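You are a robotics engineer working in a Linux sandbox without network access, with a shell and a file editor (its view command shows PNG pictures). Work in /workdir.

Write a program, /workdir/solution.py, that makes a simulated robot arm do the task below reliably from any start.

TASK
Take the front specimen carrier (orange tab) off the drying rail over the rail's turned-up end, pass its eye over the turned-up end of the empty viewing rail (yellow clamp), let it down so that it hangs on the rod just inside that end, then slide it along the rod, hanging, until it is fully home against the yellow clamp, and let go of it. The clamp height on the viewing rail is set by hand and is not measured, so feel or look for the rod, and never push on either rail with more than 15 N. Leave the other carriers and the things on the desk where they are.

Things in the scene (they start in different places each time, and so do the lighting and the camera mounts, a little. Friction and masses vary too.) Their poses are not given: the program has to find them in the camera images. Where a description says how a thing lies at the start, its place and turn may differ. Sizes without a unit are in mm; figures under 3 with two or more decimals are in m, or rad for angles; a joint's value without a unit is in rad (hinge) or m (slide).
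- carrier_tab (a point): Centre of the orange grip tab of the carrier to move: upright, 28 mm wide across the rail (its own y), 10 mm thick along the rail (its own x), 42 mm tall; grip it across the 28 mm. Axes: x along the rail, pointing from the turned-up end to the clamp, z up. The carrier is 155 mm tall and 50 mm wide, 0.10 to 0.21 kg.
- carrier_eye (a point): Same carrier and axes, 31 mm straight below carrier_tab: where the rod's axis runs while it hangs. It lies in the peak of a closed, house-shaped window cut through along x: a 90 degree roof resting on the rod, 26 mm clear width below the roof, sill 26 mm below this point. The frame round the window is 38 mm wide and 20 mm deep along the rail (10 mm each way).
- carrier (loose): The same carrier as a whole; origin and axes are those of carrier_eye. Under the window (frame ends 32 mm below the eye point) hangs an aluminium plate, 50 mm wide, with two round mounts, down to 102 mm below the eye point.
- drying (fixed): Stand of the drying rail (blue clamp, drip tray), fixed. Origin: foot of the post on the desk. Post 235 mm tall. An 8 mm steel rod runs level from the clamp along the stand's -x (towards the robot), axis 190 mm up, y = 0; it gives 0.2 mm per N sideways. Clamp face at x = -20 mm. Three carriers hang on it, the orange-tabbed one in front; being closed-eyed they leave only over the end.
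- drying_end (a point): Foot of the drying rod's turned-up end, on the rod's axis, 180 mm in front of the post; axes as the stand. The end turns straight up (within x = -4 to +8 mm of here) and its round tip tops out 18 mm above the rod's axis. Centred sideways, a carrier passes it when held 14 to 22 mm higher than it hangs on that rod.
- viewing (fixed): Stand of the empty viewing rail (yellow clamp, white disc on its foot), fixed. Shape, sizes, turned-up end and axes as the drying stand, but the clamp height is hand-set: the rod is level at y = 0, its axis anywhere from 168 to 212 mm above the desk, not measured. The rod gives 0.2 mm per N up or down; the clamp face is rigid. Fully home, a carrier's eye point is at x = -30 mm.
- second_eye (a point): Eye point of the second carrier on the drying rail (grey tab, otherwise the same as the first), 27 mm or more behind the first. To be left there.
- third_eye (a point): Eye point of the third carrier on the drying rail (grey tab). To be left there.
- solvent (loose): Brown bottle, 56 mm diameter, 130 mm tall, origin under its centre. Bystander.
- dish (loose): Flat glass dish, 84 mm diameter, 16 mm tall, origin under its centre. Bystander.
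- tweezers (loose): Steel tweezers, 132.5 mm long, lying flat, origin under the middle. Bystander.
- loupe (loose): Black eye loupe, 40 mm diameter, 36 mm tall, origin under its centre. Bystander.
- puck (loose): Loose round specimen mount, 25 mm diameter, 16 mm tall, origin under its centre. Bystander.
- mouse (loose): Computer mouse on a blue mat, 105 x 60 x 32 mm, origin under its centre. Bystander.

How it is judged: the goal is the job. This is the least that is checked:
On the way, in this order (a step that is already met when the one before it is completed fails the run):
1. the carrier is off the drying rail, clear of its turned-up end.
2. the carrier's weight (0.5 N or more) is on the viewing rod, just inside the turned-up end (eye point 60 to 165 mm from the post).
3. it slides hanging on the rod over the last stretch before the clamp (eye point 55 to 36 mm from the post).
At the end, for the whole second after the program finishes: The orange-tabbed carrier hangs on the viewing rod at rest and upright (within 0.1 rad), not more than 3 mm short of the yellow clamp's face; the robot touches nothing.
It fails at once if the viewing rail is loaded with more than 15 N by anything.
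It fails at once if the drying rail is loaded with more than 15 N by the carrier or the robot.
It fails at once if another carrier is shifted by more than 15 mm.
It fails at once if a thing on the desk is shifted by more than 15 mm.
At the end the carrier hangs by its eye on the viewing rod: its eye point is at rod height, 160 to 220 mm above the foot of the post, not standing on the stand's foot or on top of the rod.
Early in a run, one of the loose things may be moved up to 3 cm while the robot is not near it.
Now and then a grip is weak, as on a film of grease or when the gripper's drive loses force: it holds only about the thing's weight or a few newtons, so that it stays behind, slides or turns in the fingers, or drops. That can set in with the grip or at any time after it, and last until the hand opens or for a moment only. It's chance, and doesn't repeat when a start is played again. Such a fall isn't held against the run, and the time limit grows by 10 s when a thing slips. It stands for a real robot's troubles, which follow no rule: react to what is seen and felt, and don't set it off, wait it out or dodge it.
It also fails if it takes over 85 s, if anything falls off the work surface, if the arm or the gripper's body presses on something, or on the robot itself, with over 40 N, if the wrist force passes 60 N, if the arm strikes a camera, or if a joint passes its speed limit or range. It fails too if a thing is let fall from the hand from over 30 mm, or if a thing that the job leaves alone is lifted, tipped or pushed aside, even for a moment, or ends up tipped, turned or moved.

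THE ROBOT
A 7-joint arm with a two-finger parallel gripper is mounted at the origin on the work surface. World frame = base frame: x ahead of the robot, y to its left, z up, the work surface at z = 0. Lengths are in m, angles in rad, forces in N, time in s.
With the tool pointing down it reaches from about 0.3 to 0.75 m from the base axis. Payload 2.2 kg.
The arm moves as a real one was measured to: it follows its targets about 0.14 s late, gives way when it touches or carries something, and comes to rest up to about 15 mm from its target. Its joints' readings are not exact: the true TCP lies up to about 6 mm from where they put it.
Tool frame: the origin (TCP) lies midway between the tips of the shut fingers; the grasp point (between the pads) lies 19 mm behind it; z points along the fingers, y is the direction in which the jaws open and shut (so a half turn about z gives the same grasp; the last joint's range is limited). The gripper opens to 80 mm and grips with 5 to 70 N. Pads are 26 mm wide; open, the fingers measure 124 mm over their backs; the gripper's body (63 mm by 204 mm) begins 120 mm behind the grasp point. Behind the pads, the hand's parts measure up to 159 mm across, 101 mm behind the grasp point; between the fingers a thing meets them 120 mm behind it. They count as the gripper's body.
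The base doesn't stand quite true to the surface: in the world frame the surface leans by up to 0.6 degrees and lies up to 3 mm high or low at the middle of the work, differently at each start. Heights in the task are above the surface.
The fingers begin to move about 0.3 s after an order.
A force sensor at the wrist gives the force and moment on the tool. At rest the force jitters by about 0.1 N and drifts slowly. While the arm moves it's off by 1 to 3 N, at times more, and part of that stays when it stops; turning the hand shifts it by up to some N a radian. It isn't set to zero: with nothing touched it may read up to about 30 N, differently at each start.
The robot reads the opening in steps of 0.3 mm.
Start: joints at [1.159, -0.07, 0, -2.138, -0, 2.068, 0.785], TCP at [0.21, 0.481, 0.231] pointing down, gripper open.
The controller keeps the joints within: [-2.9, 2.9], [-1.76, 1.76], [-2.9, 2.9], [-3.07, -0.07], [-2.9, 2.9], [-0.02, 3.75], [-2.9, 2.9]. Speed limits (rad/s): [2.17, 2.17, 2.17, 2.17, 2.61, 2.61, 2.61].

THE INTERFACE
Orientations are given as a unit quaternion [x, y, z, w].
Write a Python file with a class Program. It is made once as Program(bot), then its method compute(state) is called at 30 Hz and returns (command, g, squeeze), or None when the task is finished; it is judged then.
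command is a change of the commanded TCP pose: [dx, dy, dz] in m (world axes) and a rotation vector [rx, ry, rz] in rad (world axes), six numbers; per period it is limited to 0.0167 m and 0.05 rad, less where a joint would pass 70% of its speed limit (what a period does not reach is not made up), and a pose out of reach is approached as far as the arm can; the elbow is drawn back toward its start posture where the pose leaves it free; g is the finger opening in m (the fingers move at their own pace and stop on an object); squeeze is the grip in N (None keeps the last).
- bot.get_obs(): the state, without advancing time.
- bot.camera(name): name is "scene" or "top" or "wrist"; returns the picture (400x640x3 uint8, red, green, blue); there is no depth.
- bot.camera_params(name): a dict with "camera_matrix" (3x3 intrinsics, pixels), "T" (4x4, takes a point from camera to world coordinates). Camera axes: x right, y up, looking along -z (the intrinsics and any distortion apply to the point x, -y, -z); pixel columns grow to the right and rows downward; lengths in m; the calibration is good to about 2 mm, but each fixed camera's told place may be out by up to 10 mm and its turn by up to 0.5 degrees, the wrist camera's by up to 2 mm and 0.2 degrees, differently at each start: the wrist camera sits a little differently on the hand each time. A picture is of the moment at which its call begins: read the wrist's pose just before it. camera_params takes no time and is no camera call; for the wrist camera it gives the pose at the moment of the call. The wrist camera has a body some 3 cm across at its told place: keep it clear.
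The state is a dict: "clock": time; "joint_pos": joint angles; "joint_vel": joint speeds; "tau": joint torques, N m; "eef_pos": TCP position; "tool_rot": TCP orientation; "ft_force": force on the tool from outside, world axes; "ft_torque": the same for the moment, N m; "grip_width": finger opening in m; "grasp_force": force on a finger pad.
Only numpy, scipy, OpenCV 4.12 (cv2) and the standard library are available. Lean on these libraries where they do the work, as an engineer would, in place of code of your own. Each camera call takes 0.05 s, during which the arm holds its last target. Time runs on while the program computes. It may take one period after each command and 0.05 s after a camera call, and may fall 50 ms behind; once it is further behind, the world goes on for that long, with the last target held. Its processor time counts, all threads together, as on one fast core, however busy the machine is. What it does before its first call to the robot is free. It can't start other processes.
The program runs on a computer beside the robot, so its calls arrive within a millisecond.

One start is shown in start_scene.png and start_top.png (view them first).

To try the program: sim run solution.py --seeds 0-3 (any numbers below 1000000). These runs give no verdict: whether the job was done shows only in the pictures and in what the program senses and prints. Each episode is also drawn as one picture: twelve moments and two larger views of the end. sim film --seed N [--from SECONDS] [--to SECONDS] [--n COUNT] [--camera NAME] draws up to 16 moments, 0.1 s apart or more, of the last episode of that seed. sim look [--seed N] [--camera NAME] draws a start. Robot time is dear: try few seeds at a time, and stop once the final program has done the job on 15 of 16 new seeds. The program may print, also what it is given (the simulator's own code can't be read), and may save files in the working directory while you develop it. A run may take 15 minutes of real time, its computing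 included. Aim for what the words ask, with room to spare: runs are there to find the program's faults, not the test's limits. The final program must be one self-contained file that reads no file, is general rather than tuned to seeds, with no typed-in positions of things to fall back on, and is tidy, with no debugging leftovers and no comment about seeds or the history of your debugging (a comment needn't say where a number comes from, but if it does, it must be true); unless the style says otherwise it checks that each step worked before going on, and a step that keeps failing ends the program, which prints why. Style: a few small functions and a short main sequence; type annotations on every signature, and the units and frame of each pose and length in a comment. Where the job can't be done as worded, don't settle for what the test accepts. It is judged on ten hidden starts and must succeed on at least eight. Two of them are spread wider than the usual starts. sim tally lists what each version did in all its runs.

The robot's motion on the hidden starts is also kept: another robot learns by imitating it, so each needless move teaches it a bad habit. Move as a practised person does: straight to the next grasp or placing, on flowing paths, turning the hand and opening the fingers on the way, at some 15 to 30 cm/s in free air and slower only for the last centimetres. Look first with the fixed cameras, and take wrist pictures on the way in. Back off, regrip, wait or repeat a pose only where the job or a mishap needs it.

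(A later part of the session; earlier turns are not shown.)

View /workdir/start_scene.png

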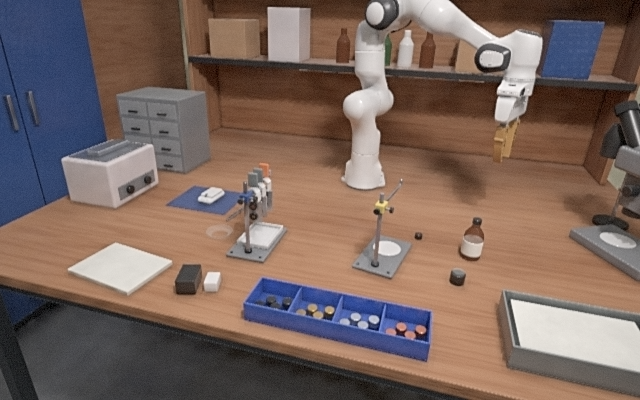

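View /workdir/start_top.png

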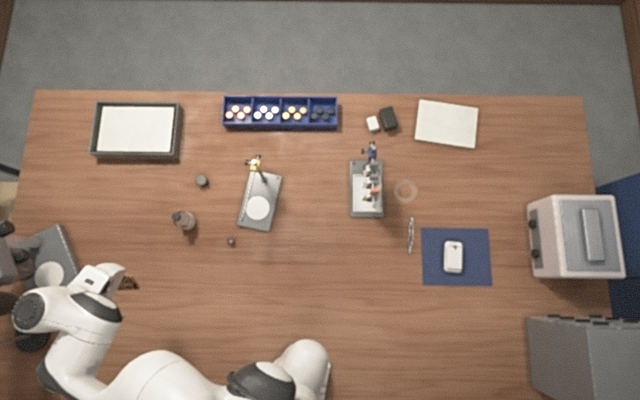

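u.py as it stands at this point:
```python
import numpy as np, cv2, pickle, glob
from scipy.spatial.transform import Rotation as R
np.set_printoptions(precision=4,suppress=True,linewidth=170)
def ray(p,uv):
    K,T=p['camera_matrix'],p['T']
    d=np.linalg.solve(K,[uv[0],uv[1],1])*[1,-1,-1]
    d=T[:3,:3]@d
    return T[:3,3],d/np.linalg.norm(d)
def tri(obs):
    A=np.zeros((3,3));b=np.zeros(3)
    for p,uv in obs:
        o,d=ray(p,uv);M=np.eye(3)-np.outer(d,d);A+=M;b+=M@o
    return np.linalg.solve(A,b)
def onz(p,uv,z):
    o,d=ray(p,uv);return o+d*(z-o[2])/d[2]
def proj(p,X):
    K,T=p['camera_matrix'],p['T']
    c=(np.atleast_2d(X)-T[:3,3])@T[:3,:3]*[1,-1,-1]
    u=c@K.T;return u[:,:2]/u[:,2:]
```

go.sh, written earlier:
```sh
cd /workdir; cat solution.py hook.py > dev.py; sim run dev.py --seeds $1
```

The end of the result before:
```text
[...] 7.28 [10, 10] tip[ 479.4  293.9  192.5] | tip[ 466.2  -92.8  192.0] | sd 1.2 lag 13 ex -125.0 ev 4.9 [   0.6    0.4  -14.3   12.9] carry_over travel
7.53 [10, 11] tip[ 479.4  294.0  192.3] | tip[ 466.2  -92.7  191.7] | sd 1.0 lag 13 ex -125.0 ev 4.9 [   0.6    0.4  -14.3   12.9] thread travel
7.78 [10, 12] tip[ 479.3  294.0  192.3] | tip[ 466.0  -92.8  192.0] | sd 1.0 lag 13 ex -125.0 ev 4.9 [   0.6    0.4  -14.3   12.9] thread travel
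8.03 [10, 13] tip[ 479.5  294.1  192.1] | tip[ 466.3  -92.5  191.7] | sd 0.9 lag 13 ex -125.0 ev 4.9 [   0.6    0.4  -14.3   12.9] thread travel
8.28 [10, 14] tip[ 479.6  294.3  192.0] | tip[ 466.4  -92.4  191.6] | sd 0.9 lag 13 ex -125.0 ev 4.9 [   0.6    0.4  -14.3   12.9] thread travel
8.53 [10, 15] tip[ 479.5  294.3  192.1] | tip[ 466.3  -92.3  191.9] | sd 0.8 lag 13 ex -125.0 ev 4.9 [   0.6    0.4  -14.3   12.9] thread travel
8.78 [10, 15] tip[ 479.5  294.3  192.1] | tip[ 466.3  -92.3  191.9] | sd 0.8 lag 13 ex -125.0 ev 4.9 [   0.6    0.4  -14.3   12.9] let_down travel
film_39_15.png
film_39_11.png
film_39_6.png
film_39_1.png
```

```bash
cd /workdir; sh go.sh 20-35 | grep -v -e drawn -e printed: | sed 's/(forces smoothed.*limit)//'
```

```text
seed 20: ran (14.58 s, 0.15 s of it while the program computed)
  peaks : {'wrist_N': 5.81, 'joint_speed': 0.28}
    final -0.029999999999999888 4.210417999518956
    LOG 482526 lag 1 held [  1.7  -0.  -14.8 -11.5] home [-29.6  -0.2   0.7] slip None eye_x -30.0
    exit y 0.7..1.6 z 17.6..19.1 F 0.6 fz>-0.6 | thread y 0.4..0.7 z 18.0..18.9 F 1.0 fz>-0.5 | slide y -0.2..0.1 z -0.9..0.4 F 5.1 fz>1.6
seed 21: ran (13.42 s, 0.15 s of it while the program computed)
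  peaks : {'wrist_N': 6.48, 'joint_speed': 0.3}
    final -0.03099999999999989 4.564338517863154
    LOG 295550 lag 0 held [  0.6  -0.8 -14.5   0.9] home [-30.1   0.7   0.2] slip None eye_x -31.0
    exit y 0.3..2.1 z 18.6..19.4 F 0.6 fz>0.0 | thread y -1.5..-0.4 z 17.3..18.7 F 0.8 fz>-0.5 | slide y 0.0..0.6 z -1.4..-0.0 F 5.2 fz>2.0
seed 22: ran (13.98 s, 0.15 s of it while the program computed)
  peaks : {'wrist_N': 5.43, 'joint_speed': 0.26}
    final -0.03049999999999989 4.192016546692848
    LOG 179834 lag 0 held [  0.4  -0.6 -13.9   4.2] home [-30.3   0.3   0.3] slip None eye_x -30.5
    exit y 0.3..0.7 z 18.6..19.4 F 0.4 fz>-0.2 | thread y -1.2..0.5 z 17.6..18.8 F 0.5 fz>0.1 | slide y 0.1..0.3 z -1.8..0.0 F 5.4 fz>2.3
seed 23: ran (13.26 s, 0.24 s of it while the program computed)
  peaks : {'wrist_N': 6.52, 'joint_speed': 0.37}
    final -0.03099999999999989 4.87700468468666
    LOG 580844 lag 1 held [  1.   -1.  -14.5  -0.7] home [-29.5   0.8   0.8] slip None eye_x -31.0
    exit y -0.4..1.5 z 17.5..19.0 F 0.5 fz>-0.1 | thread y -1.3..-0.5 z 17.7..18.4 F 1.0 fz>-0.8 | slide y 0.1..0.7 z -0.9..0.4 F 5.0 fz>1.3
seed 24: ran (14.5 s, 0.13 s of it while the program computed)
  peaks : {'wrist_N': 5.11, 'joint_speed': 0.26}
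    final -0.028499999999999887 3.138265998072363
    LOG 65151 lag 0 held [  1.3   0.5 -14.5  -0.6] home [-28.6  -0.9  -0.7] slip None eye_x -28.5
    exit y 1.6..2.0 z 18.5..18.7 F 0.7 fz>0.2 | thread y 0.0..1.0 z 17.8..19.2 F 0.7 fz>-0.4 | slide y -0.7..-0.3 z -2.2..-0.9 F 5.3 fz>2.1
seed 25: ran (13.81 s, 0.23 s of it while the program computed)
  peaks : {'wrist_N': 5.53, 'joint_speed': 0.23}
    final -0.029999999999999888 4.690283248631953
    LOG 54651 lag 1 held [  0.6   0.3 -14.2   3.1] home [-29.6   0.6   0.2] slip None eye_x -30.0
    exit y 1.6..2.4 z 17.6..19.4 F 0.7 fz>0.0 | thread y -0.7..-0.2 z 17.8..18.5 F 1.0 fz>-0.5 | slide y -0.0..0.4 z -2.0..-0.1 F 6.3 fz>1.8
seed 26: ran (15.85 s, 0.23 s of it while the program computed)
  peaks : {'wrist_N': 4.85, 'joint_speed': 0.22}
    The grip failed or the carrier was held back; gripping again.
    final -0.03099999999999989 3.3029872504204514
    LOG 241908 lag 12 held [  1.2   0.1 -14.4 -12.6] home [-29.7   1.4  -0.2] slip 4.3 eye_x -31.0
    exit y 0.4..0.8 z 18.0..19.1 F 0.7 fz>-0.5 | thread y -0.6..-0.2 z 18.1..19.3 F 0.8 fz>-0.1 | slide y 0.6..1.2 z -2.5..-0.5 F 5.6 fz>2.1
seed 27: ran (13.71 s, 0.16 s of it while the program computed)
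  peaks : {'wrist_N': 5.46, 'joint_speed': 0.21}
    final -0.03099999999999989 4.885846175396741
    LOG 121762 lag 0 held [ -0.2  -1.7 -14.6  15.5] home [-30.4   1.    0.2] slip None eye_x -31.0
    exit y 0.7..1.1 z 18.7..19.3 F 1.0 fz>-0.1 | thread y -0.9..-0.4 z 18.4..18.9 F 0.4 fz>-0.3 | slide y 0.3..0.8 z -2.0..-0.1 F 6.1 fz>1.8
seed 28: ran (6.14 s, 0.14 s of it while the program computed)
  peaks : {'wrist_N': 1.44, 'joint_speed': 0.58}
    Stopped: the wrist camera does not find the drying rail
    LOG 404776 lag 8 held  home  slip None eye_x -114.0
    exit - | thread - | slide -
seed 29: ran (13.57 s, 0.21 s of it while the program computed)
  peaks : {'wrist_N': 5.89, 'joint_speed': 0.31}
    final -0.029999999999999888 3.6641216444492333
    LOG 324874 lag 9 held [  0.6  -0.5 -14.9   8.3] home [-29.4   0.8   0.4] slip None eye_x -30.0
    exit y -0.3..1.0 z 17.5..18.9 F 0.8 fz>-0.0 | thread y -0.6..-0.1 z 18.8..19.5 F 1.0 fz>-0.4 | slide y 0.5..0.8 z -1.6..0.1 F 5.8 fz>1.7
seed 30: ran (13.01 s, 0.21 s of it while the program computed)
  peaks : {'wrist_N': 6.07, 'joint_speed': 0.29}
    final -0.029499999999999887 3.835313286257386
    LOG 113082 lag 10 held [  0.8  -0.2 -15.3   8.2] home [-29.1   0.7   0.8] slip None eye_x -29.5
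    exit y 0.3..1.5 z 18.1..19.1 F 1.1 fz>0.2 | thread y -1.2..-0.6 z 18.5..18.9 F 0.8 fz>-0.3 | slide y 0.1..0.6 z -0.5..0.6 F 4.7 fz>1.8
seed 31: ran (14.98 s, 0.25 s of it while the program computed)
  peaks : {'wrist_N': 6.46, 'joint_speed': 0.29}
    final -0.03049999999999989 4.8384110911941525
    LOG 463019 lag 1 held [  0.7  -1.7 -14.1 -12.7] home [-30.2   0.2   0.9] slip None eye_x -30.5
    exit y -0.2..0.3 z 17.6..19.2 F 0.8 fz>-0.7 | thread y 0.6..1.1 z 18.1..18.9 F 0.6 fz>-0.3 | slide y 0.0..0.2 z -1.3..0.5 F 5.3 fz>2.2
seed 32: ran (20.1 s, 0.2 s of it while the program computed)
  peaks : {'wrist_N': 5.34, 'joint_speed': 0.22}
    The grip failed or the carrier was held back; gripping again.
    The grip failed or the carrier was held back; gripping again.
    The grip failed or the carrier was held back; gripping again.
    final -0.029999999999999888 3.3904559154052287
    LOG 194902 lag 11 held [  0.6   0.4 -14.5 -12. ] home [-29.5   0.6  -0. ] slip 3.9 eye_x -30.0
    exit y -0.0..0.5 z 19.0..19.3 F 0.5 fz>0.1 | thread y -0.7..-0.0 z 18.9..20.0 F 0.9 fz>0.5 | slide y 0.6..1.3 z -1.3..0.2 F 5.1 fz>1.9
seed 33: ran (14.49 s, 0.16 s of it while the program computed)
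  peaks : {'wrist_N': 5.35, 'joint_speed': 0.25}
    final -0.029999999999999888 4.372790226666927
    LOG 34798 lag 6 held [  0.2   0.  -14.2 -13.5] home [-30.    0.8  -0.3] slip None eye_x -30.0
    exit y 0.6..1.0 z 18.2..19.2 F 0.9 fz>-0.9 | thread y 0.5..0.9 z 18.2..19.8 F 0.6 fz>0.0 | slide y 0.4..0.9 z -2.4..-0.6 F 5.9 fz>1.4
seed 34: ran (13.97 s, 0.24 s of it while the program computed)
  peaks : {'wrist_N': 5.48, 'joint_speed': 0.25}
    final -0.029999999999999888 4.264818141568303
    LOG 669524 lag 1 held [  1.5  -0.3 -14.6  -1.4] home [-29.5   0.7  -0.7] slip None eye_x -30.0
    exit y 1.0..1.3 z 18.6..18.9 F 0.8 fz>-0.1 | thread y -0.6..0.2 z 18.1..18.8 F 0.6 fz>0.1 | slide y 0.2..0.7 z -2.4..-0.9 F 4.9 fz>2.5
seed 35: ran (14.95 s, 0.15 s of it while the program computed)
  peaks : {'wrist_N': 5.3, 'joint_speed': 0.26}
    final -0.029499999999999887 3.8735731831157207
    LOG 257251 lag 2 held [  0.3  -0.4 -14.5 -11.3] home [-30.2   0.2  -0.1] slip None eye_x -29.5
    exit y 0.6..0.8 z 18.6..19.0 F 1.0 fz>-0.7 | thread y 0.3..0.6 z 18.0..19.1 F 0.6 fz>-0.0 | slide y 0.2..0.3 z -2.3..-0.4 F 5.6 fz>2.0
16 run
```

```bash
cd /workdir; python3 show.py 241908 l 3.8 7.2 2;python3 show.py 241908 p 3.8 7.2; python3 show.py 194902 l 3.4 11 4; python3 show.py 194902 p 3.4 11;  python3 show.py 404776 pi 0 5; python3 -c "
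from u import *
log,pics=pickle.load(open('r/404776.pkl','rb'));print(log[0]['q']);cv2.imwrite('b.png',cv2.resize(pics[0]['im'],None,fx=2,fy=2)[...,::-1])"
```

View /workdir/a.png

View /workdir/b.png

```text
 3.81 [-146.1   -0.3   15.1] e [  -0.3    0.1   -0.7] push [   0.4    1.7   -1.2] F [  -0.7    1.1   -0.4] 55.7 0 grip hold 
 3.88 [-146.1   -0.4   15.1] e [  -0.4    0.2   -0.7] push [   0.2    1.7   -1.5] F [  -0.8    1.0   -0.4] 51.4 0 grip hold 
 3.99 [-146.1   -0.3   15.1] e [  -0.3    0.0   -0.5] push [   0.3    1.3   -1.3] F [  -0.0   -0.0    1.5] 40.3 0 grip hold 
 4.06 [-146.2   -0.3   14.9] e [  -0.2    0.0   -0.3] push [   0.5    1.4   -1.1] F [   0.0    0.0    1.4] 33.8 0 grip hold 
 4.12 [-146.3   -0.1   14.8] e [  -0.1   -0.1   -0.3] push [   0.5    0.8   -1.1] F [  -0.0   -0.0    1.4] 27.0 8 grip hold 
 4.24 [-145.4    0.0   -0.1] e [  -0.1   -0.4   -0.1] push [   0.4    0.6    5.0] F [   0.1    0.1    1.4] 25.6 40 take_off travel 
 4.31 [-145.4   -0.0   -0.0] e [  -0.1   -0.3    1.3] push [   0.2    0.7   11.8] F [   0.3    0.3    0.8] 24.7 40 take_off travel 
 4.38 [-145.4    0.0    0.1] e [  -0.0   -0.0   -0.0] push [   0.4    0.9    1.9] F [   0.3    0.3    0.6] 26.7 11 take_off let_down SLIP
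 4.49 [-145.4    0.1    0.2] e [  -0.1   -0.2    0.9] push [   0.4    0.6    1.1] F [   0.1    0.2    0.7] 26.7 10 take_off let_down SLIP
 4.56 [-145.4    0.1    0.3] e [  -0.1   -0.1    0.8] push [   0.3    0.7   -1.1] F [   0.2    0.2    0.8] 26.7 10 take_off let_down SLIP
 4.62 [-145.5    0.1    0.3] e [   0.0   -0.1    0.0] push [   0.7    0.6   -3.5] F [   0.4    0.1    1.0] 26.7 10 take_off let_down SLIP
 4.74 [-145.3    0.1   -0.0] e [  -0.1   -0.1   -1.6] push [   0.2    0.6   -8.1] F [   0.3    0.2    1.7] 26.7 10 take_off let_down SLIP
 4.81 [-146.2    0.1   14.4] e [   0.0    0.0    0.0] push [   0.0    0.0   -0.9] F [   0.0    0.2    2.3] 26.7 10 let_go hold SLIP
 4.88 [-146.4    0.1   13.4] e [   0.2   -0.0    1.0] push [   0.8   -0.0    2.6] F [  -0.1    0.2    2.2] 26.7 10 let_go hold SLIP
 4.99 [-146.4    0.5   13.5] e [   0.2   -0.4    1.0] push [   0.5   -1.3    2.1] F [   0.1   -0.1    1.7] 26.7 10 let_go hold SLIP
 5.06 [-146.3    0.3   13.5] e [   0.2   -0.3    0.9] push [   0.5   -0.7    2.4] F [   0.3   -0.5    1.0] 26.7 10 let_go hold SLIP
 5.12 [-146.3    0.2   13.6] e [   0.1   -0.2    0.9] push [   0.6   -0.8    2.6] F [   0.2   -0.3    0.7] 27.3 6 let_go hold SLIP
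 5.24 [-146.3    0.2   13.7] e [   0.1   -0.2    0.8] push [   0.6   -1.0    3.0] F [   0.3   -0.2    1.2] 36.1 0 let_go hold SLIP
 5.31 [-146.3    0.1   13.7] e [   0.1   -0.0    0.7] push [   0.6   -0.5    3.2] F [   0.3   -0.1    1.5] 42.6 0 find_carrier hold SLIP
 5.38 [-146.3   -0.1   13.8] e [   0.1    0.2    0.7] push [   0.6   -0.1    3.4] F [   0.2   -0.2    1.5] 49.1 0 find_carrier hold SLIP
 5.49 [-146.1   -0.3   14.0] e [   0.1    0.4    0.6] push [   0.6    0.5    3.7] F [   0.1   -0.3    1.5] 55.4 0 find_carrier hold SLIP
 5.56 [-146.1   -0.4   14.1] e [   0.1    0.4    0.6] push [   0.6    0.6    3.8] F [   0.1   -0.2    1.5] 55.9 0 find_carrier hold SLIP
 5.62 [-146.1   -0.4   14.1] e [   0.0    0.4    0.5] push [   0.6    0.8    4.0] F [   0.1   -0.2    1.5] 55.9 0 find_carrier hold SLIP
 5.74 [-146.0   -0.5   14.2] e [   0.0    0.5    0.5] push [  -0.0    1.2    3.3] F [   0.0    0.0    0.0] 55.9 0 grip travel SLIP
 5.81 [-146.0   -0.5   14.3] e [  -0.1    0.5    0.2] push [  -0.2    1.5    3.1] F [   0.1   -0.0    0.1] 55.9 0 grip hold SLIP
 5.88 [-146.0   -0.5   14.3] e [  -0.3    0.5    0.0] push [  -0.4    1.5    2.9] F [   0.1   -0.1    0.0] 55.9 0 grip hold SLIP
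 5.99 [-146.1   -0.3   14.4] e [  -0.3    0.3   -0.2] push [  -0.4    1.3    2.7] F [   0.0   -0.1    0.0] 55.9 0 grip hold SLIP
 6.06 [-146.2   -0.3   14.4] e [  -0.2    0.3   -0.3] push [  -0.3    1.4    2.6] F [   0.0   -0.0   -0.0] 55.9 0 grip hold SLIP
 6.12 [-146.3   -0.2   14.4] e [  -0.2    0.2   -0.3] push [  -0.2    1.3    2.5] F [  -0.1   -0.1   -0.1] 54.0 0 grip hold SLIP
 6.24 [-146.4   -0.1   14.4] e [  -0.0    0.1   -0.3] push [   0.0    1.2    2.3] F [  -0.0   -0.0    1.5] 43.5 0 grip hold SLIP
 6.31 [-146.5   -0.1   14.4] e [   0.0    0.1   -0.3] push [   0.1    1.3    2.2] F [   0.1    0.0    1.6] 36.9 0 grip hold SLIP
 6.38 [-146.5   -0.1   14.4] e [   0.1    0.0   -0.3] push [   0.2    1.1    2.0] F [   0.1    0.1    1.7] 30.4 0 grip hold SLIP
 6.49 [-145.5    0.1    0.0] e [   0.1   -0.2   -0.3] push [   0.3    0.5    6.2] F [   0.2    0.0    1.6] 24.7 40 take_off travel 
 6.61 [-145.6    0.2    0.2] e [   0.4   -0.1    1.9] push [   1.1    0.7   17.1] F [   0.3    0.2    1.0] 24.7 40 take_off travel 
 6.67 [-146.6    0.0    0.9] e [   1.2   -0.0    4.0] push [   3.6    1.1   23.1] F [   0.3    0.2   -0.3] 24.7 40 take_off travel 
 6.74 [-147.1   -0.2    3.7] e [   1.6    0.3    4.6] push [   2.7    1.8   23.5] F [  -0.2    0.1   -1.2] 24.7 40 take_off travel 
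 6.86 [-145.0   -0.3   11.3] e [  -1.5    0.3    2.0] push [ -11.0    1.8   14.9] F [  -0.0    0.1   -0.8] 24.7 40 take_off travel 
 6.92 [-144.6   -0.2   14.2] e [  -3.9    0.2    1.4] push [ -17.7    1.6   13.5] F [   0.8    0.0    0.1] 24.7 40 take_off travel 
 6.99 [-146.8   -0.0   15.8] e [  -4.4    0.1    1.3] push [ -18.0    1.3   12.1] F [   1.0   -0.1    0.0] 24.7 40 take_off travel 
 7.11 [-152.0    0.1   18.2] e [  -3.8   -0.1   -0.0] push [ -24.3    1.0    7.8] F [   0.8   -0.3   -0.2] 24.7 40 take_off travel 
 7.17 [-155.6    0.1   18.8] e [  -4.8   -0.2   -0.4] push [ -29.0    0.8    7.5] F [   1.0   -0.2    0.2] 24.7 40 take_off travel 
cpu max [0.026, 0.027, 0.028, 0.028, 0.031]
3.94 [10, 10] tip[ 454.2   43.6  189.0] | tip[ 471.7 -173.9  180.9] | sd 0.7 lag 12 ex -145.5 ev 5.2 [   0.0    0.0    0.0    0.0] grip hold
4.19 [10, 11] tip[ 454.2   43.6  189.0] | tip[ 471.7 -173.9  180.8] | sd 0.7 lag 12 ex -145.5 ev 5.2 [   0.9   -0.0  -15.0   -9.4] take_off travel
4.44 [10, 12] tip[ 454.2   43.7  188.9] | tip[ 471.7 -173.8  180.7] | sd 0.6 lag 12 ex -145.5 ev 5.2 [   0.9   -0.0  -15.0   -9.4] take_off let_down
4.69 [10, 13] tip[ 454.2   43.7  188.9] | tip[ 471.7 -173.8  180.6] | sd 0.6 lag 12 ex -145.5 ev 5.2 [   0.9   -0.0  -15.0   -9.4] take_off let_down
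4.94 [10, 14] tip[ 454.2   43.8  188.8] | tip[ 471.7 -173.7  180.6] | sd 0.6 lag 12 ex -145.5 ev 5.2 [   0.0    0.0    0.0    0.0] let_go hold
5.19 [10, 15] tip[ 454.2   43.8  188.8] | tip[ 471.7 -173.7  180.5] | sd 0.6 lag 12 ex -145.5 ev 5.2 [   0.0    0.0    0.0    0.0] let_go hold
5.44 [11, 15] tip[ 454.0   43.7  188.7] | tip[ 471.7 -173.8  180.5] | sd 0.6 lag 12 ex -145.5 ev 1.8 [   0.0    0.0    0.0    0.0] find_carrier hold
5.69 [12, 15] tip[ 454.0   43.8  188.7] | tip[ 471.7 -173.7  180.5] | sd 0.6 lag 12 ex -145.5 ev 3.1 [   0.0    0.0    0.0    0.0] grip travel
5.94 [13, 15] tip[ 453.9   43.8  188.6] | tip[ 471.7 -173.7  180.5] | sd 0.6 lag 12 ex -145.5 ev 4.0 [   0.0    0.0    0.0    0.0] grip hold
6.19 [14, 15] tip[ 453.9   43.8  188.6] | tip[ 471.7 -173.7  180.5] | sd 0.6 lag 12 ex -145.5 ev 4.4 [   0.0    0.0    0.0    0.0] grip hold
6.44 [14, 16] tip[ 453.9   43.8  188.6] | tip[ 471.7 -173.7  180.5] | sd 0.6 lag 12 ex -145.5 ev 4.4 [   1.1    0.0  -14.5    0.0] take_off travel
6.53 [14, 17] tip[ 453.9   43.9  188.6] | tip[ 471.8 -173.6  180.4] | sd 0.6 lag 12 ex -145.5 ev 4.4 [   1.2    0.1  -14.4  -12.6] take_off travel
6.78 [14, 18] tip[ 454.0   43.8  188.6] | tip[ 471.8 -173.7  180.5] | sd 0.6 lag 12 ex -145.5 ev 4.4 [   1.2    0.1  -14.4  -12.6] take_off travel
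7.03 [14, 19] tip[ 453.8   43.8  188.6] | tip[ 471.6 -173.7  180.4] | sd 0.6 lag 12 ex -145.5 ev 4.4 [   1.2    0.1  -14.4  -12.6] take_off travel
 3.56 [-135.3   -0.1   14.6] e [  -0.2    0.0   -0.6] push [  -0.2    2.2   -1.4] F [   0.0   -0.1    1.6] 36.9 0 grip hold 
 3.74 [-134.5    0.4    0.0] e [  -0.1   -0.6   -0.4] push [  -0.2    0.5    3.0] F [   0.1    0.1    1.8] 25.6 40 take_off travel 
 3.92 [-134.4    0.3   -0.0] e [  -0.0   -0.1    0.2] push [  -0.0    1.2    2.6] F [   0.2    0.3    1.3] 26.4 12 take_off let_down SLIP
 4.11 [-134.3    0.2    0.1] e [  -0.0   -0.2    0.6] push [  -0.2    1.1   -1.7] F [   0.2    0.2    0.9] 26.4 12 take_off let_down SLIP
 4.24 [-134.3    0.4   -0.3] e [  -0.1   -0.4   -1.1] push [  -0.5    0.3   -6.5] F [   0.1    0.4    1.9] 26.4 12 take_off let_down SLIP
 4.42 [-135.2    0.5   12.8] e [   0.2   -0.1    0.7] push [   0.5   -0.7    1.7] F [   0.1   -0.2    2.3] 26.4 12 let_go hold SLIP
 4.61 [-135.2    0.4   13.0] e [   0.1   -0.1    0.6] push [   0.5   -0.4    2.2] F [   0.0   -0.5    1.0] 26.4 12 let_go hold SLIP
 4.74 [-135.2    0.6   13.0] e [   0.2   -0.3    0.5] push [   0.7   -1.0    2.5] F [  -0.1   -0.2    1.2] 34.4 0 let_go hold SLIP
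 4.92 [-135.0    0.1   13.2] e [   0.0    0.2    0.4] push [   0.4    0.1    2.8] F [   0.2   -0.3    1.5] 52.0 0 find_carrier hold SLIP
 5.11 [-134.9   -0.0   13.2] e [  -0.0    0.2    0.3] push [   0.4    0.3    3.1] F [   0.2   -0.3    1.5] 55.9 0 find_carrier hold SLIP
 5.24 [-134.9   -0.1   13.2] e [  -0.0    0.3    0.3] push [   0.3    0.6    3.2] F [   0.1   -0.4    1.5] 55.9 0 find_carrier hold SLIP
 5.42 [-134.8   -0.3   13.3] e [  -0.2    0.4    0.5] push [  -0.1    1.1    4.3] F [  -0.1    0.1   -0.1] 55.9 0 grip hold SLIP
 5.61 [-134.7   -0.5   13.4] e [  -0.3    0.6    0.6] push [  -0.6    2.1    5.0] F [  -0.0    0.1    0.0] 55.9 0 grip hold SLIP
 5.74 [-134.8   -0.2   13.4] e [  -0.1    0.2    0.6] push [  -0.3    1.5    5.5] F [   0.1    0.1    0.1] 51.4 0 grip hold SLIP
 5.92 [-135.0   -0.3   13.4] e [   0.1    0.3    0.6] push [   0.1    2.1    6.1] F [   0.1   -0.1    1.4] 33.8 0 grip hold SLIP
 6.16 [-134.7    0.1    0.1] e [   0.5   -0.1    1.5] push [   1.5    1.3   17.4] F [   0.1    0.3    0.7] 24.7 40 take_off travel 
 6.29 [-134.6   -0.7    4.0] e [   0.4    0.7    3.1] push [   0.1    3.2   22.7] F [  -0.0    0.0   -0.4] 24.7 40 take_off travel 
 6.47 [-132.7    0.7   14.7] e [  -3.5   -0.7    0.3] push [ -17.2   -0.3   12.5] F [   0.4    0.2    0.7] 24.7 40 take_off travel 
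 6.66 [-139.7    1.0   19.2] e [  -3.6   -1.0   -1.1] push [ -22.6   -1.4    6.2] F [   0.2    0.3    0.6] 24.7 40 take_off travel 
 6.79 [-147.8    0.7   19.1] e [  -3.9   -0.7   -0.7] push [ -27.7   -0.9    7.5] F [   0.6    0.3    0.6] 24.7 40 take_off travel 
 6.97 [-164.3    0.5   18.8] e [  -0.8   -0.6   -0.3] push [ -24.3   -1.3    6.8] F [  -0.0    0.1    0.1] 24.7 40 take_off travel 
 7.16 [-180.1    0.1   19.2] e [   0.3   -0.1   -0.7] push [ -21.3   -0.3    6.2] F [   0.2    0.2    0.2] 24.7 40 take_off travel 
 7.29 [-190.9    0.0   19.1] e [   0.1   -0.0   -0.5] push [ -22.8   -0.5    6.1] F [   0.4    0.1    0.3] 24.7 40 take_off travel 
 7.47 [-268.5  319.5   19.7] e [  -0.0   -1.2   -0.3] push [ -24.1  -21.4    6.3] F [  -0.1    0.3    0.4] 24.7 40 carry_over travel 
 7.66 [-282.5  302.5   19.3] e [   1.1   -3.4    0.3] push [  -5.9  -42.2    7.5] F [   0.2    0.9   -0.0] 24.7 40 carry_over travel 
 7.79 [-284.4  278.3   20.7] e [   1.6   -3.4   -1.3] push [  -1.7  -44.9    3.4] F [  -0.4    0.8    0.4] 24.7 40 carry_over travel 
 7.97 [-280.4  238.6   20.4] e [   1.0    0.8   -0.6] push [   2.6  -39.8    5.5] F [   0.7    0.1    0.4] 24.7 40 carry_over travel 
 8.16 [-272.8  201.6   19.8] e [   0.2    0.4   -0.5] push [   0.1  -36.5    5.6] F [  -0.2    0.8    0.2] 24.7 40 carry_over travel 
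 8.29 [-268.0  176.5   19.1] e [   0.8   -0.8    0.2] push [   2.9  -41.6    7.3] F [   0.1    0.1    0.2] 24.7 40 carry_over travel 
 8.47 [-264.6  139.5   20.5] e [   4.0    0.5    1.5] push [  11.5  -39.9    8.2] F [  -0.1    0.6    0.3] 24.7 40 carry_over travel 
 8.66 [-259.5  104.4   21.6] e [   4.8   -0.4   -1.4] push [  13.9  -39.1    1.9] F [   0.1    0.1   -0.1] 24.7 40 carry_over travel 
 8.79 [-256.0   80.1   21.9] e [   4.6   -1.5   -1.5] push [  16.2  -43.6    1.9] F [  -0.2    0.1    0.7] 24.7 40 carry_over travel 
 8.97 [-248.7   44.9   20.6] e [   4.6   -1.1   -1.5] push [  18.7  -36.8    2.1] F [  -0.1   -0.1    0.5] 24.7 40 carry_over travel 
 9.16 [-238.8   18.9   22.0] e [   4.6   -0.6   -1.8] push [  25.3  -23.5   -0.3] F [   0.1   -0.1    0.3] 24.7 40 carry_over travel 
 9.29 [-229.0    4.7   21.6] e [   4.6    1.1   -1.7] push [  27.0   -7.2   -0.8] F [  -0.4   -0.2    0.7] 24.7 40 carry_over travel 
 9.47 [-213.0    0.6   20.8] e [   1.9    1.0   -0.2] push [  18.3   -3.4    1.9] F [   0.1   -0.4    0.2] 24.7 40 thread travel 
 9.66 [-202.2    0.3   18.8] e [   0.1    0.0    0.9] push [  15.3   -3.3    4.9] F [  -0.1    0.1    0.1] 24.7 40 thread travel 
 9.79 [-196.2   -0.5   19.2] e [   0.7    0.6    0.2] push [  17.9   -1.9    3.4] F [  -0.4   -0.1    0.6] 24.7 40 thread travel 
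 9.97 [-187.2    0.0   19.9] e [   0.6   -0.2   -0.7] push [  18.6   -3.1    1.7] F [  -0.5    0.5    0.5] 24.7 40 thread travel 
10.16 [-177.9   -0.4   19.7] e [   0.4    0.1   -0.2] push [  17.7   -2.6    2.2] F [  -0.5    0.3    0.5] 24.7 40 thread travel 
10.29 [-171.1   -0.5   19.0] e [   0.4    0.3    0.1] push [  18.6   -2.2    2.9] F [  -0.3    0.0    0.6] 24.7 40 thread travel 
10.47 [-161.5   -0.4   18.6] e [  -0.5    0.2    0.2] push [  15.8   -1.9    2.8] F [  -0.1    0.1    0.5] 24.7 40 let_down travel 
10.66 [-153.5   -0.2   17.5] e [  -0.0    0.1   -0.3] push [  14.6   -2.4   -3.4] F [  -0.0   -0.0    0.3] 24.7 40 let_down travel 
10.79 [-148.7   -0.2   14.0] e [  -0.3    0.1   -1.0] push [  10.1   -2.0   -7.5] F [   0.2    0.0    1.0] 24.7 40 let_down travel 
10.97 [-145.6   -0.8    4.2] e [  -0.8    0.8    1.2] push [   6.2   -0.1    0.8] F [   0.0   -0.0    0.4] 24.7 40 let_down travel 
cpu max [0.023, 0.024, 0.024, 0.025, 0.026]
3.44 [10, 7] tip[ 426.8  163.4  193.0] | tip[ 456.3 -165.0  193.5] | sd 12.0 lag 11 ex -134.5 ev 5.3 [   0.0    0.0    0.0    0.0] grip hold
3.69 [10, 8] tip[ 426.8  163.4  193.0] | tip[ 456.3 -165.2  193.3] | sd 12.0 lag 11 ex -134.5 ev 5.3 [   0.9    0.0  -14.5    0.0] take_off travel
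3.77 [10, 9] tip[ 426.8  163.4  192.9] | tip[ 456.2 -165.3  193.1] | sd 12.0 lag 11 ex -134.5 ev 5.3 [   0.9   -0.0  -14.6   -3.9] take_off travel
4.03 [10, 10] tip[ 426.8  163.4  192.9] | tip[ 456.1 -165.3  192.9] | sd 12.0 lag 11 ex -134.5 ev 5.3 [   0.9   -0.0  -14.6   -3.9] take_off let_down
4.28 [10, 11] tip[ 426.8  163.4  192.9] | tip[ 456.1 -165.3  192.8] | sd 12.0 lag 11 ex -134.5 ev 5.3 [   0.0    0.0    0.0    0.0] let_go hold
4.53 [10, 12] tip[ 426.8  163.5  192.8] | tip[ 456.1 -165.3  192.7] | sd 12.0 lag 11 ex -134.5 ev 5.3 [   0.0    0.0    0.0    0.0] let_go hold
4.78 [10, 13] tip[ 426.7  163.5  192.8] | tip[ 456.0 -165.3  192.5] | sd 12.0 lag 11 ex -166.0 ev -0.0 [   0.0    0.0    0.0    0.0] find_carrier hold
5.03 [11, 13] tip[ 426.7  163.6  192.8] | tip[ 456.0 -165.3  192.6] | sd 12.0 lag 11 ex -134.0 ev 1.8 [   0.0    0.0    0.0    0.0] find_carrier hold
5.28 [12, 13] tip[ 426.6  163.6  192.8] | tip[ 456.0 -165.3  192.6] | sd 12.0 lag 11 ex -134.0 ev 3.0 [   0.0    0.0    0.0    0.0] grip travel
5.53 [13, 13] tip[ 426.6  163.6  192.8] | tip[ 456.0 -165.3  192.6] | sd 12.0 lag 11 ex -134.0 ev 3.9 [   0.0    0.0    0.0    0.0] grip hold
5.78 [14, 13] tip[ 426.6  163.5  192.8] | tip[ 455.9 -165.3  192.6] | sd 12.0 lag 11 ex -134.0 ev 4.5 [   0.0    0.0    0.0    0.0] grip hold
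6.03 [14, 14] tip[ 426.6  163.6  192.7] | tip[ 455.9 -165.3  192.4] | sd 12.0 lag 11 ex -134.0 ev 4.5 [   1.2    0.0  -13.6    0.0] take_off travel
6.11 [14, 15] tip[ 426.5  163.6  192.7] | tip[ 455.8 -165.3  192.3] | sd 12.0 lag 11 ex -134.0 ev 4.5 [   0.7    0.1  -13.8    0.1] take_off travel
6.36 [14, 16] tip[ 426.6  163.6  192.7] | tip[ 455.9 -165.3  192.2] | sd 12.0 lag 11 ex -134.0 ev 4.5 [   0.7    0.1  -13.8    0.1] take_off travel
6.61 [14, 17] tip[ 426.5  163.6  192.7] | tip[ 455.8 -165.2  192.3] | sd 12.0 lag 11 ex -134.0 ev 4.5 [   0.7    0.1  -13.8    0.1] take_off travel
6.86 [14, 18] tip[ 426.3  163.6  192.6] | tip[ 455.5 -165.3  192.2] | sd 12.0 lag 11 ex -134.0 ev 4.5 [   0.7    0.1  -13.8    0.1] take_off travel
7.11 [14, 19] tip[ 426.2  163.6  192.6] | tip[ 455.3 -165.4  192.0] | sd 12.0 lag 11 ex -134.0 ev 4.5 [   0.7    0.1  -13.8    0.1] take_off travel
7.36 [14, 20] tip[ 426.2  163.6  192.4] | tip[ 455.3 -165.4  191.7] | sd 12.0 lag 11 ex -134.0 ev 4.5 [   0.7    0.1  -13.8    0.1] carry_over travel
7.61 [14, 21] tip[ 426.3  163.7  192.3] | tip[ 455.4 -165.3  191.6] | sd 12.0 lag 11 ex -134.0 ev 4.5 [   0.7    0.1  -13.8    0.1] carry_over travel
7.86 [14, 22] tip[ 426.8  164.1  192.1] | tip[ 456.1 -164.7  191.2] | sd 12.0 lag 11 ex -134.0 ev 4.5 [   0.7    0.1  -13.8    0.1] carry_over travel
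8.11 [14, 23] tip[ 427.1  164.1  192.7] | tip[ 456.5 -164.0  192.4] | sd 12.0 lag 11 ex -134.0 ev 4.5 [   0.7    0.1  -13.8    0.1] carry_over travel
8.36 [14, 24] tip[ 427.5  164.3  193.4] | tip[ 457.2 -163.3  189.6] | sd 1.9 lag 11 ex -134.0 ev 4.5 [   0.7    0.1  -13.8    0.1] carry_over travel
8.61 [14, 25] tip[ 427.6  164.1  194.0] | tip[ 457.3 -163.4  190.5] | sd 1.8 lag 11 ex -134.0 ev 4.5 [   0.7    0.1  -13.8    0.1] carry_over travel
8.86 [14, 26] tip[ 427.6  164.4  194.7] | tip[ 457.4 -162.8  191.8] | sd 1.7 lag 11 ex -134.0 ev 4.5 [   0.7    0.1  -13.8    0.1] carry_over travel
9.11 [14, 27] tip[ 428.0  163.1  195.3] | tip[ 457.8 -165.2  190.2] | sd 1.2 lag 11 ex -134.0 ev 4.5 [   0.7    0.1  -13.8    0.1] carry_over travel
9.36 [14, 28] tip[ 428.1  163.0  194.7] | tip[ 457.9 -165.8  188.1] | sd 1.0 lag 11 ex -134.0 ev 4.5 [   0.7    0.1  -13.8    0.1] thread travel
9.61 [14, 29] tip[ 428.1  163.0  194.4] | tip[ 457.9 -165.7  187.7] | sd 0.9 lag 11 ex -134.0 ev 4.5 [   0.7    0.1  -13.8    0.1] thread travel
9.86 [14, 30] tip[ 428.1  163.2  194.2] | tip[ 457.9 -165.5  187.5] | sd 0.9 lag 11 ex -134.0 ev 4.5 [   0.7    0.1  -13.8    0.1] thread travel
10.11 [14, 31] tip[ 428.3  163.4  193.9] | tip[ 458.2 -165.2  187.0] | sd 0.9 lag 11 ex -134.0 ev 4.5 [   0.7    0.1  -13.8    0.1] thread travel
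10.36 [14, 32] tip[ 428.3  163.5  193.8] | tip[ 458.2 -165.1  187.0] | sd 0.9 lag 11 ex -134.0 ev 4.5 [   0.7    0.1  -13.8    0.1] thread travel
10.61 [14, 32] tip[ 428.3  163.5  193.8] | tip[ 458.2 -165.1  187.0] | sd 0.9 lag 11 ex -134.0 ev 4.5 [   0.7    0.1  -13.8    0.1] let_down travel
10.86 [14, 32] tip[ 428.3  163.5  193.8] | tip[ 458.2 -165.1  187.0] | sd 0.9 lag 11 ex -134.0 ev 4.5 [   0.7    0.1  -13.8    0.1] let_down travel
0.19 [0, 0] tip[ 695.1  550.2  190.0] | tip[ 401.1  -98.9  190.0] | sd 12.0 lag 8 ex -114.0 ev 0.1 [   0.0    0.0    0.0    0.0] fly_in travel
0.44 [0, 0] tip[ 695.1  550.2  190.0] | tip[ 401.1  -98.9  190.0] | sd 12.0 lag 8 ex -114.0 ev 0.1 [   0.0    0.0    0.0    0.0] fly_in travel
0.69 [0, 0] tip[ 695.1  550.2  190.0] | tip[ 401.1  -98.9  190.0] | sd 12.0 lag 8 ex -114.0 ev 0.1 [   0.0    0.0    0.0    0.0] fly_in travel
0.94 [0, 0] tip[ 695.1  550.2  190.0] | tip[ 401.1  -98.9  190.0] | sd 12.0 lag 8 ex -114.0 ev 0.1 [   0.0    0.0    0.0    0.0] fly_in travel
1.19 [0, 0] tip[ 695.1  550.2  190.0] | tip[ 401.1  -98.9  190.0] | sd 12.0 lag 8 ex -114.0 ev 0.1 [   0.0    0.0    0.0    0.0] fly_in travel
1.44 [0, 0] tip[ 695.1  550.2  190.0] | tip[ 401.1  -98.9  190.0] | sd 12.0 lag 8 ex -114.0 ev 0.1 [   0.0    0.0    0.0    0.0] fly_in travel
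1.69 [0, 0] tip[ 695.1  550.2  190.0] | tip[ 401.1  -98.9  190.0] | sd 12.0 lag 8 ex -114.0 ev 0.1 [   0.0    0.0    0.0    0.0] fly_in travel
1.94 [0, 0] tip[ 695.1  550.2  190.0] | tip[ 401.1  -98.9  190.0] | sd 12.0 lag 8 ex -114.0 ev 0.1 [   0.0    0.0    0.0    0.0] fly_in travel
2.19 [0, 0] tip[ 695.1  550.2  190.0] | tip[ 401.1  -98.9  190.0] | sd 12.0 lag 8 ex -114.0 ev 0.1 [   0.0    0.0    0.0    0.0] fly_in travel
2.44 [0, 0] tip[ 695.1  550.2  190.0] | tip[ 401.1  -98.9  190.0] | sd 12.0 lag 8 ex -114.0 ev 0.1 [   0.0    0.0    0.0    0.0] fly_in travel
2.69 [0, 0] tip[ 695.1  550.2  190.0] | tip[ 401.1  -98.9  190.0] | sd 12.0 lag 8 ex -114.0 ev 0.1 [   0.0    0.0    0.0    0.0] fly_in travel
2.94 [0, 0] tip[ 695.1  550.2  190.0] | tip[ 401.1  -98.9  190.0] | sd 12.0 lag 8 ex -114.0 ev 0.1 [   0.0    0.0    0.0    0.0] fly_in hold
3.19 [0, 0] tip[ 695.1  550.2  190.0] | tip[ 401.1  -98.9  190.0] | sd 12.0 lag 8 ex -114.0 ev 0.1 [   0.0    0.0    0.0    0.0] fly_in hold
3.44 [0, 0] tip[ 695.1  550.2  190.0] | tip[ 401.1  -98.9  190.0] | sd 12.0 lag 8 ex -114.0 ev 0.1 [   0.0    0.0    0.0    0.0] fly_in hold
3.69 [0, 0] tip[ 695.1  550.2  190.0] | tip[ 401.1  -98.9  190.0] | sd 12.0 lag 8 ex -114.0 ev 0.1 [   0.0    0.0    0.0    0.0] fly_in hold
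3.94 [0, 0] tip[ 695.1  550.2  190.0] | tip[ 401.1  -98.9  190.0] | sd 12.0 lag 8 ex -114.0 ev 0.1 [   0.0    0.0    0.0    0.0] fly_in hold
4.19 [0, 0] tip[ 695.1  550.2  190.0] | tip[ 401.1  -98.9  190.0] | sd 12.0 lag 8 ex -114.0 ev 0.1 [   0.0    0.0    0.0    0.0] fly_in hold
4.44 [0, 0] tip[ 695.1  550.2  190.0] | tip[ 401.1  -98.9  190.0] | sd 12.0 lag 8 ex -114.0 ev 0.1 [   0.0    0.0    0.0    0.0] fly_in hold
4.69 [0, 0] tip[ 695.1  550.2  190.0] | tip[ 401.1  -98.9  190.0] | sd 12.0 lag 8 ex -114.0 ev 0.1 [   0.0    0.0    0.0    0.0] fly_in hold
[[ 0.8749  0.543   0.      0.      0.     -0.04    0.19  ]
 [ 0.5775 -0.0631  0.      0.      0.      0.2     0.19  ]]
```

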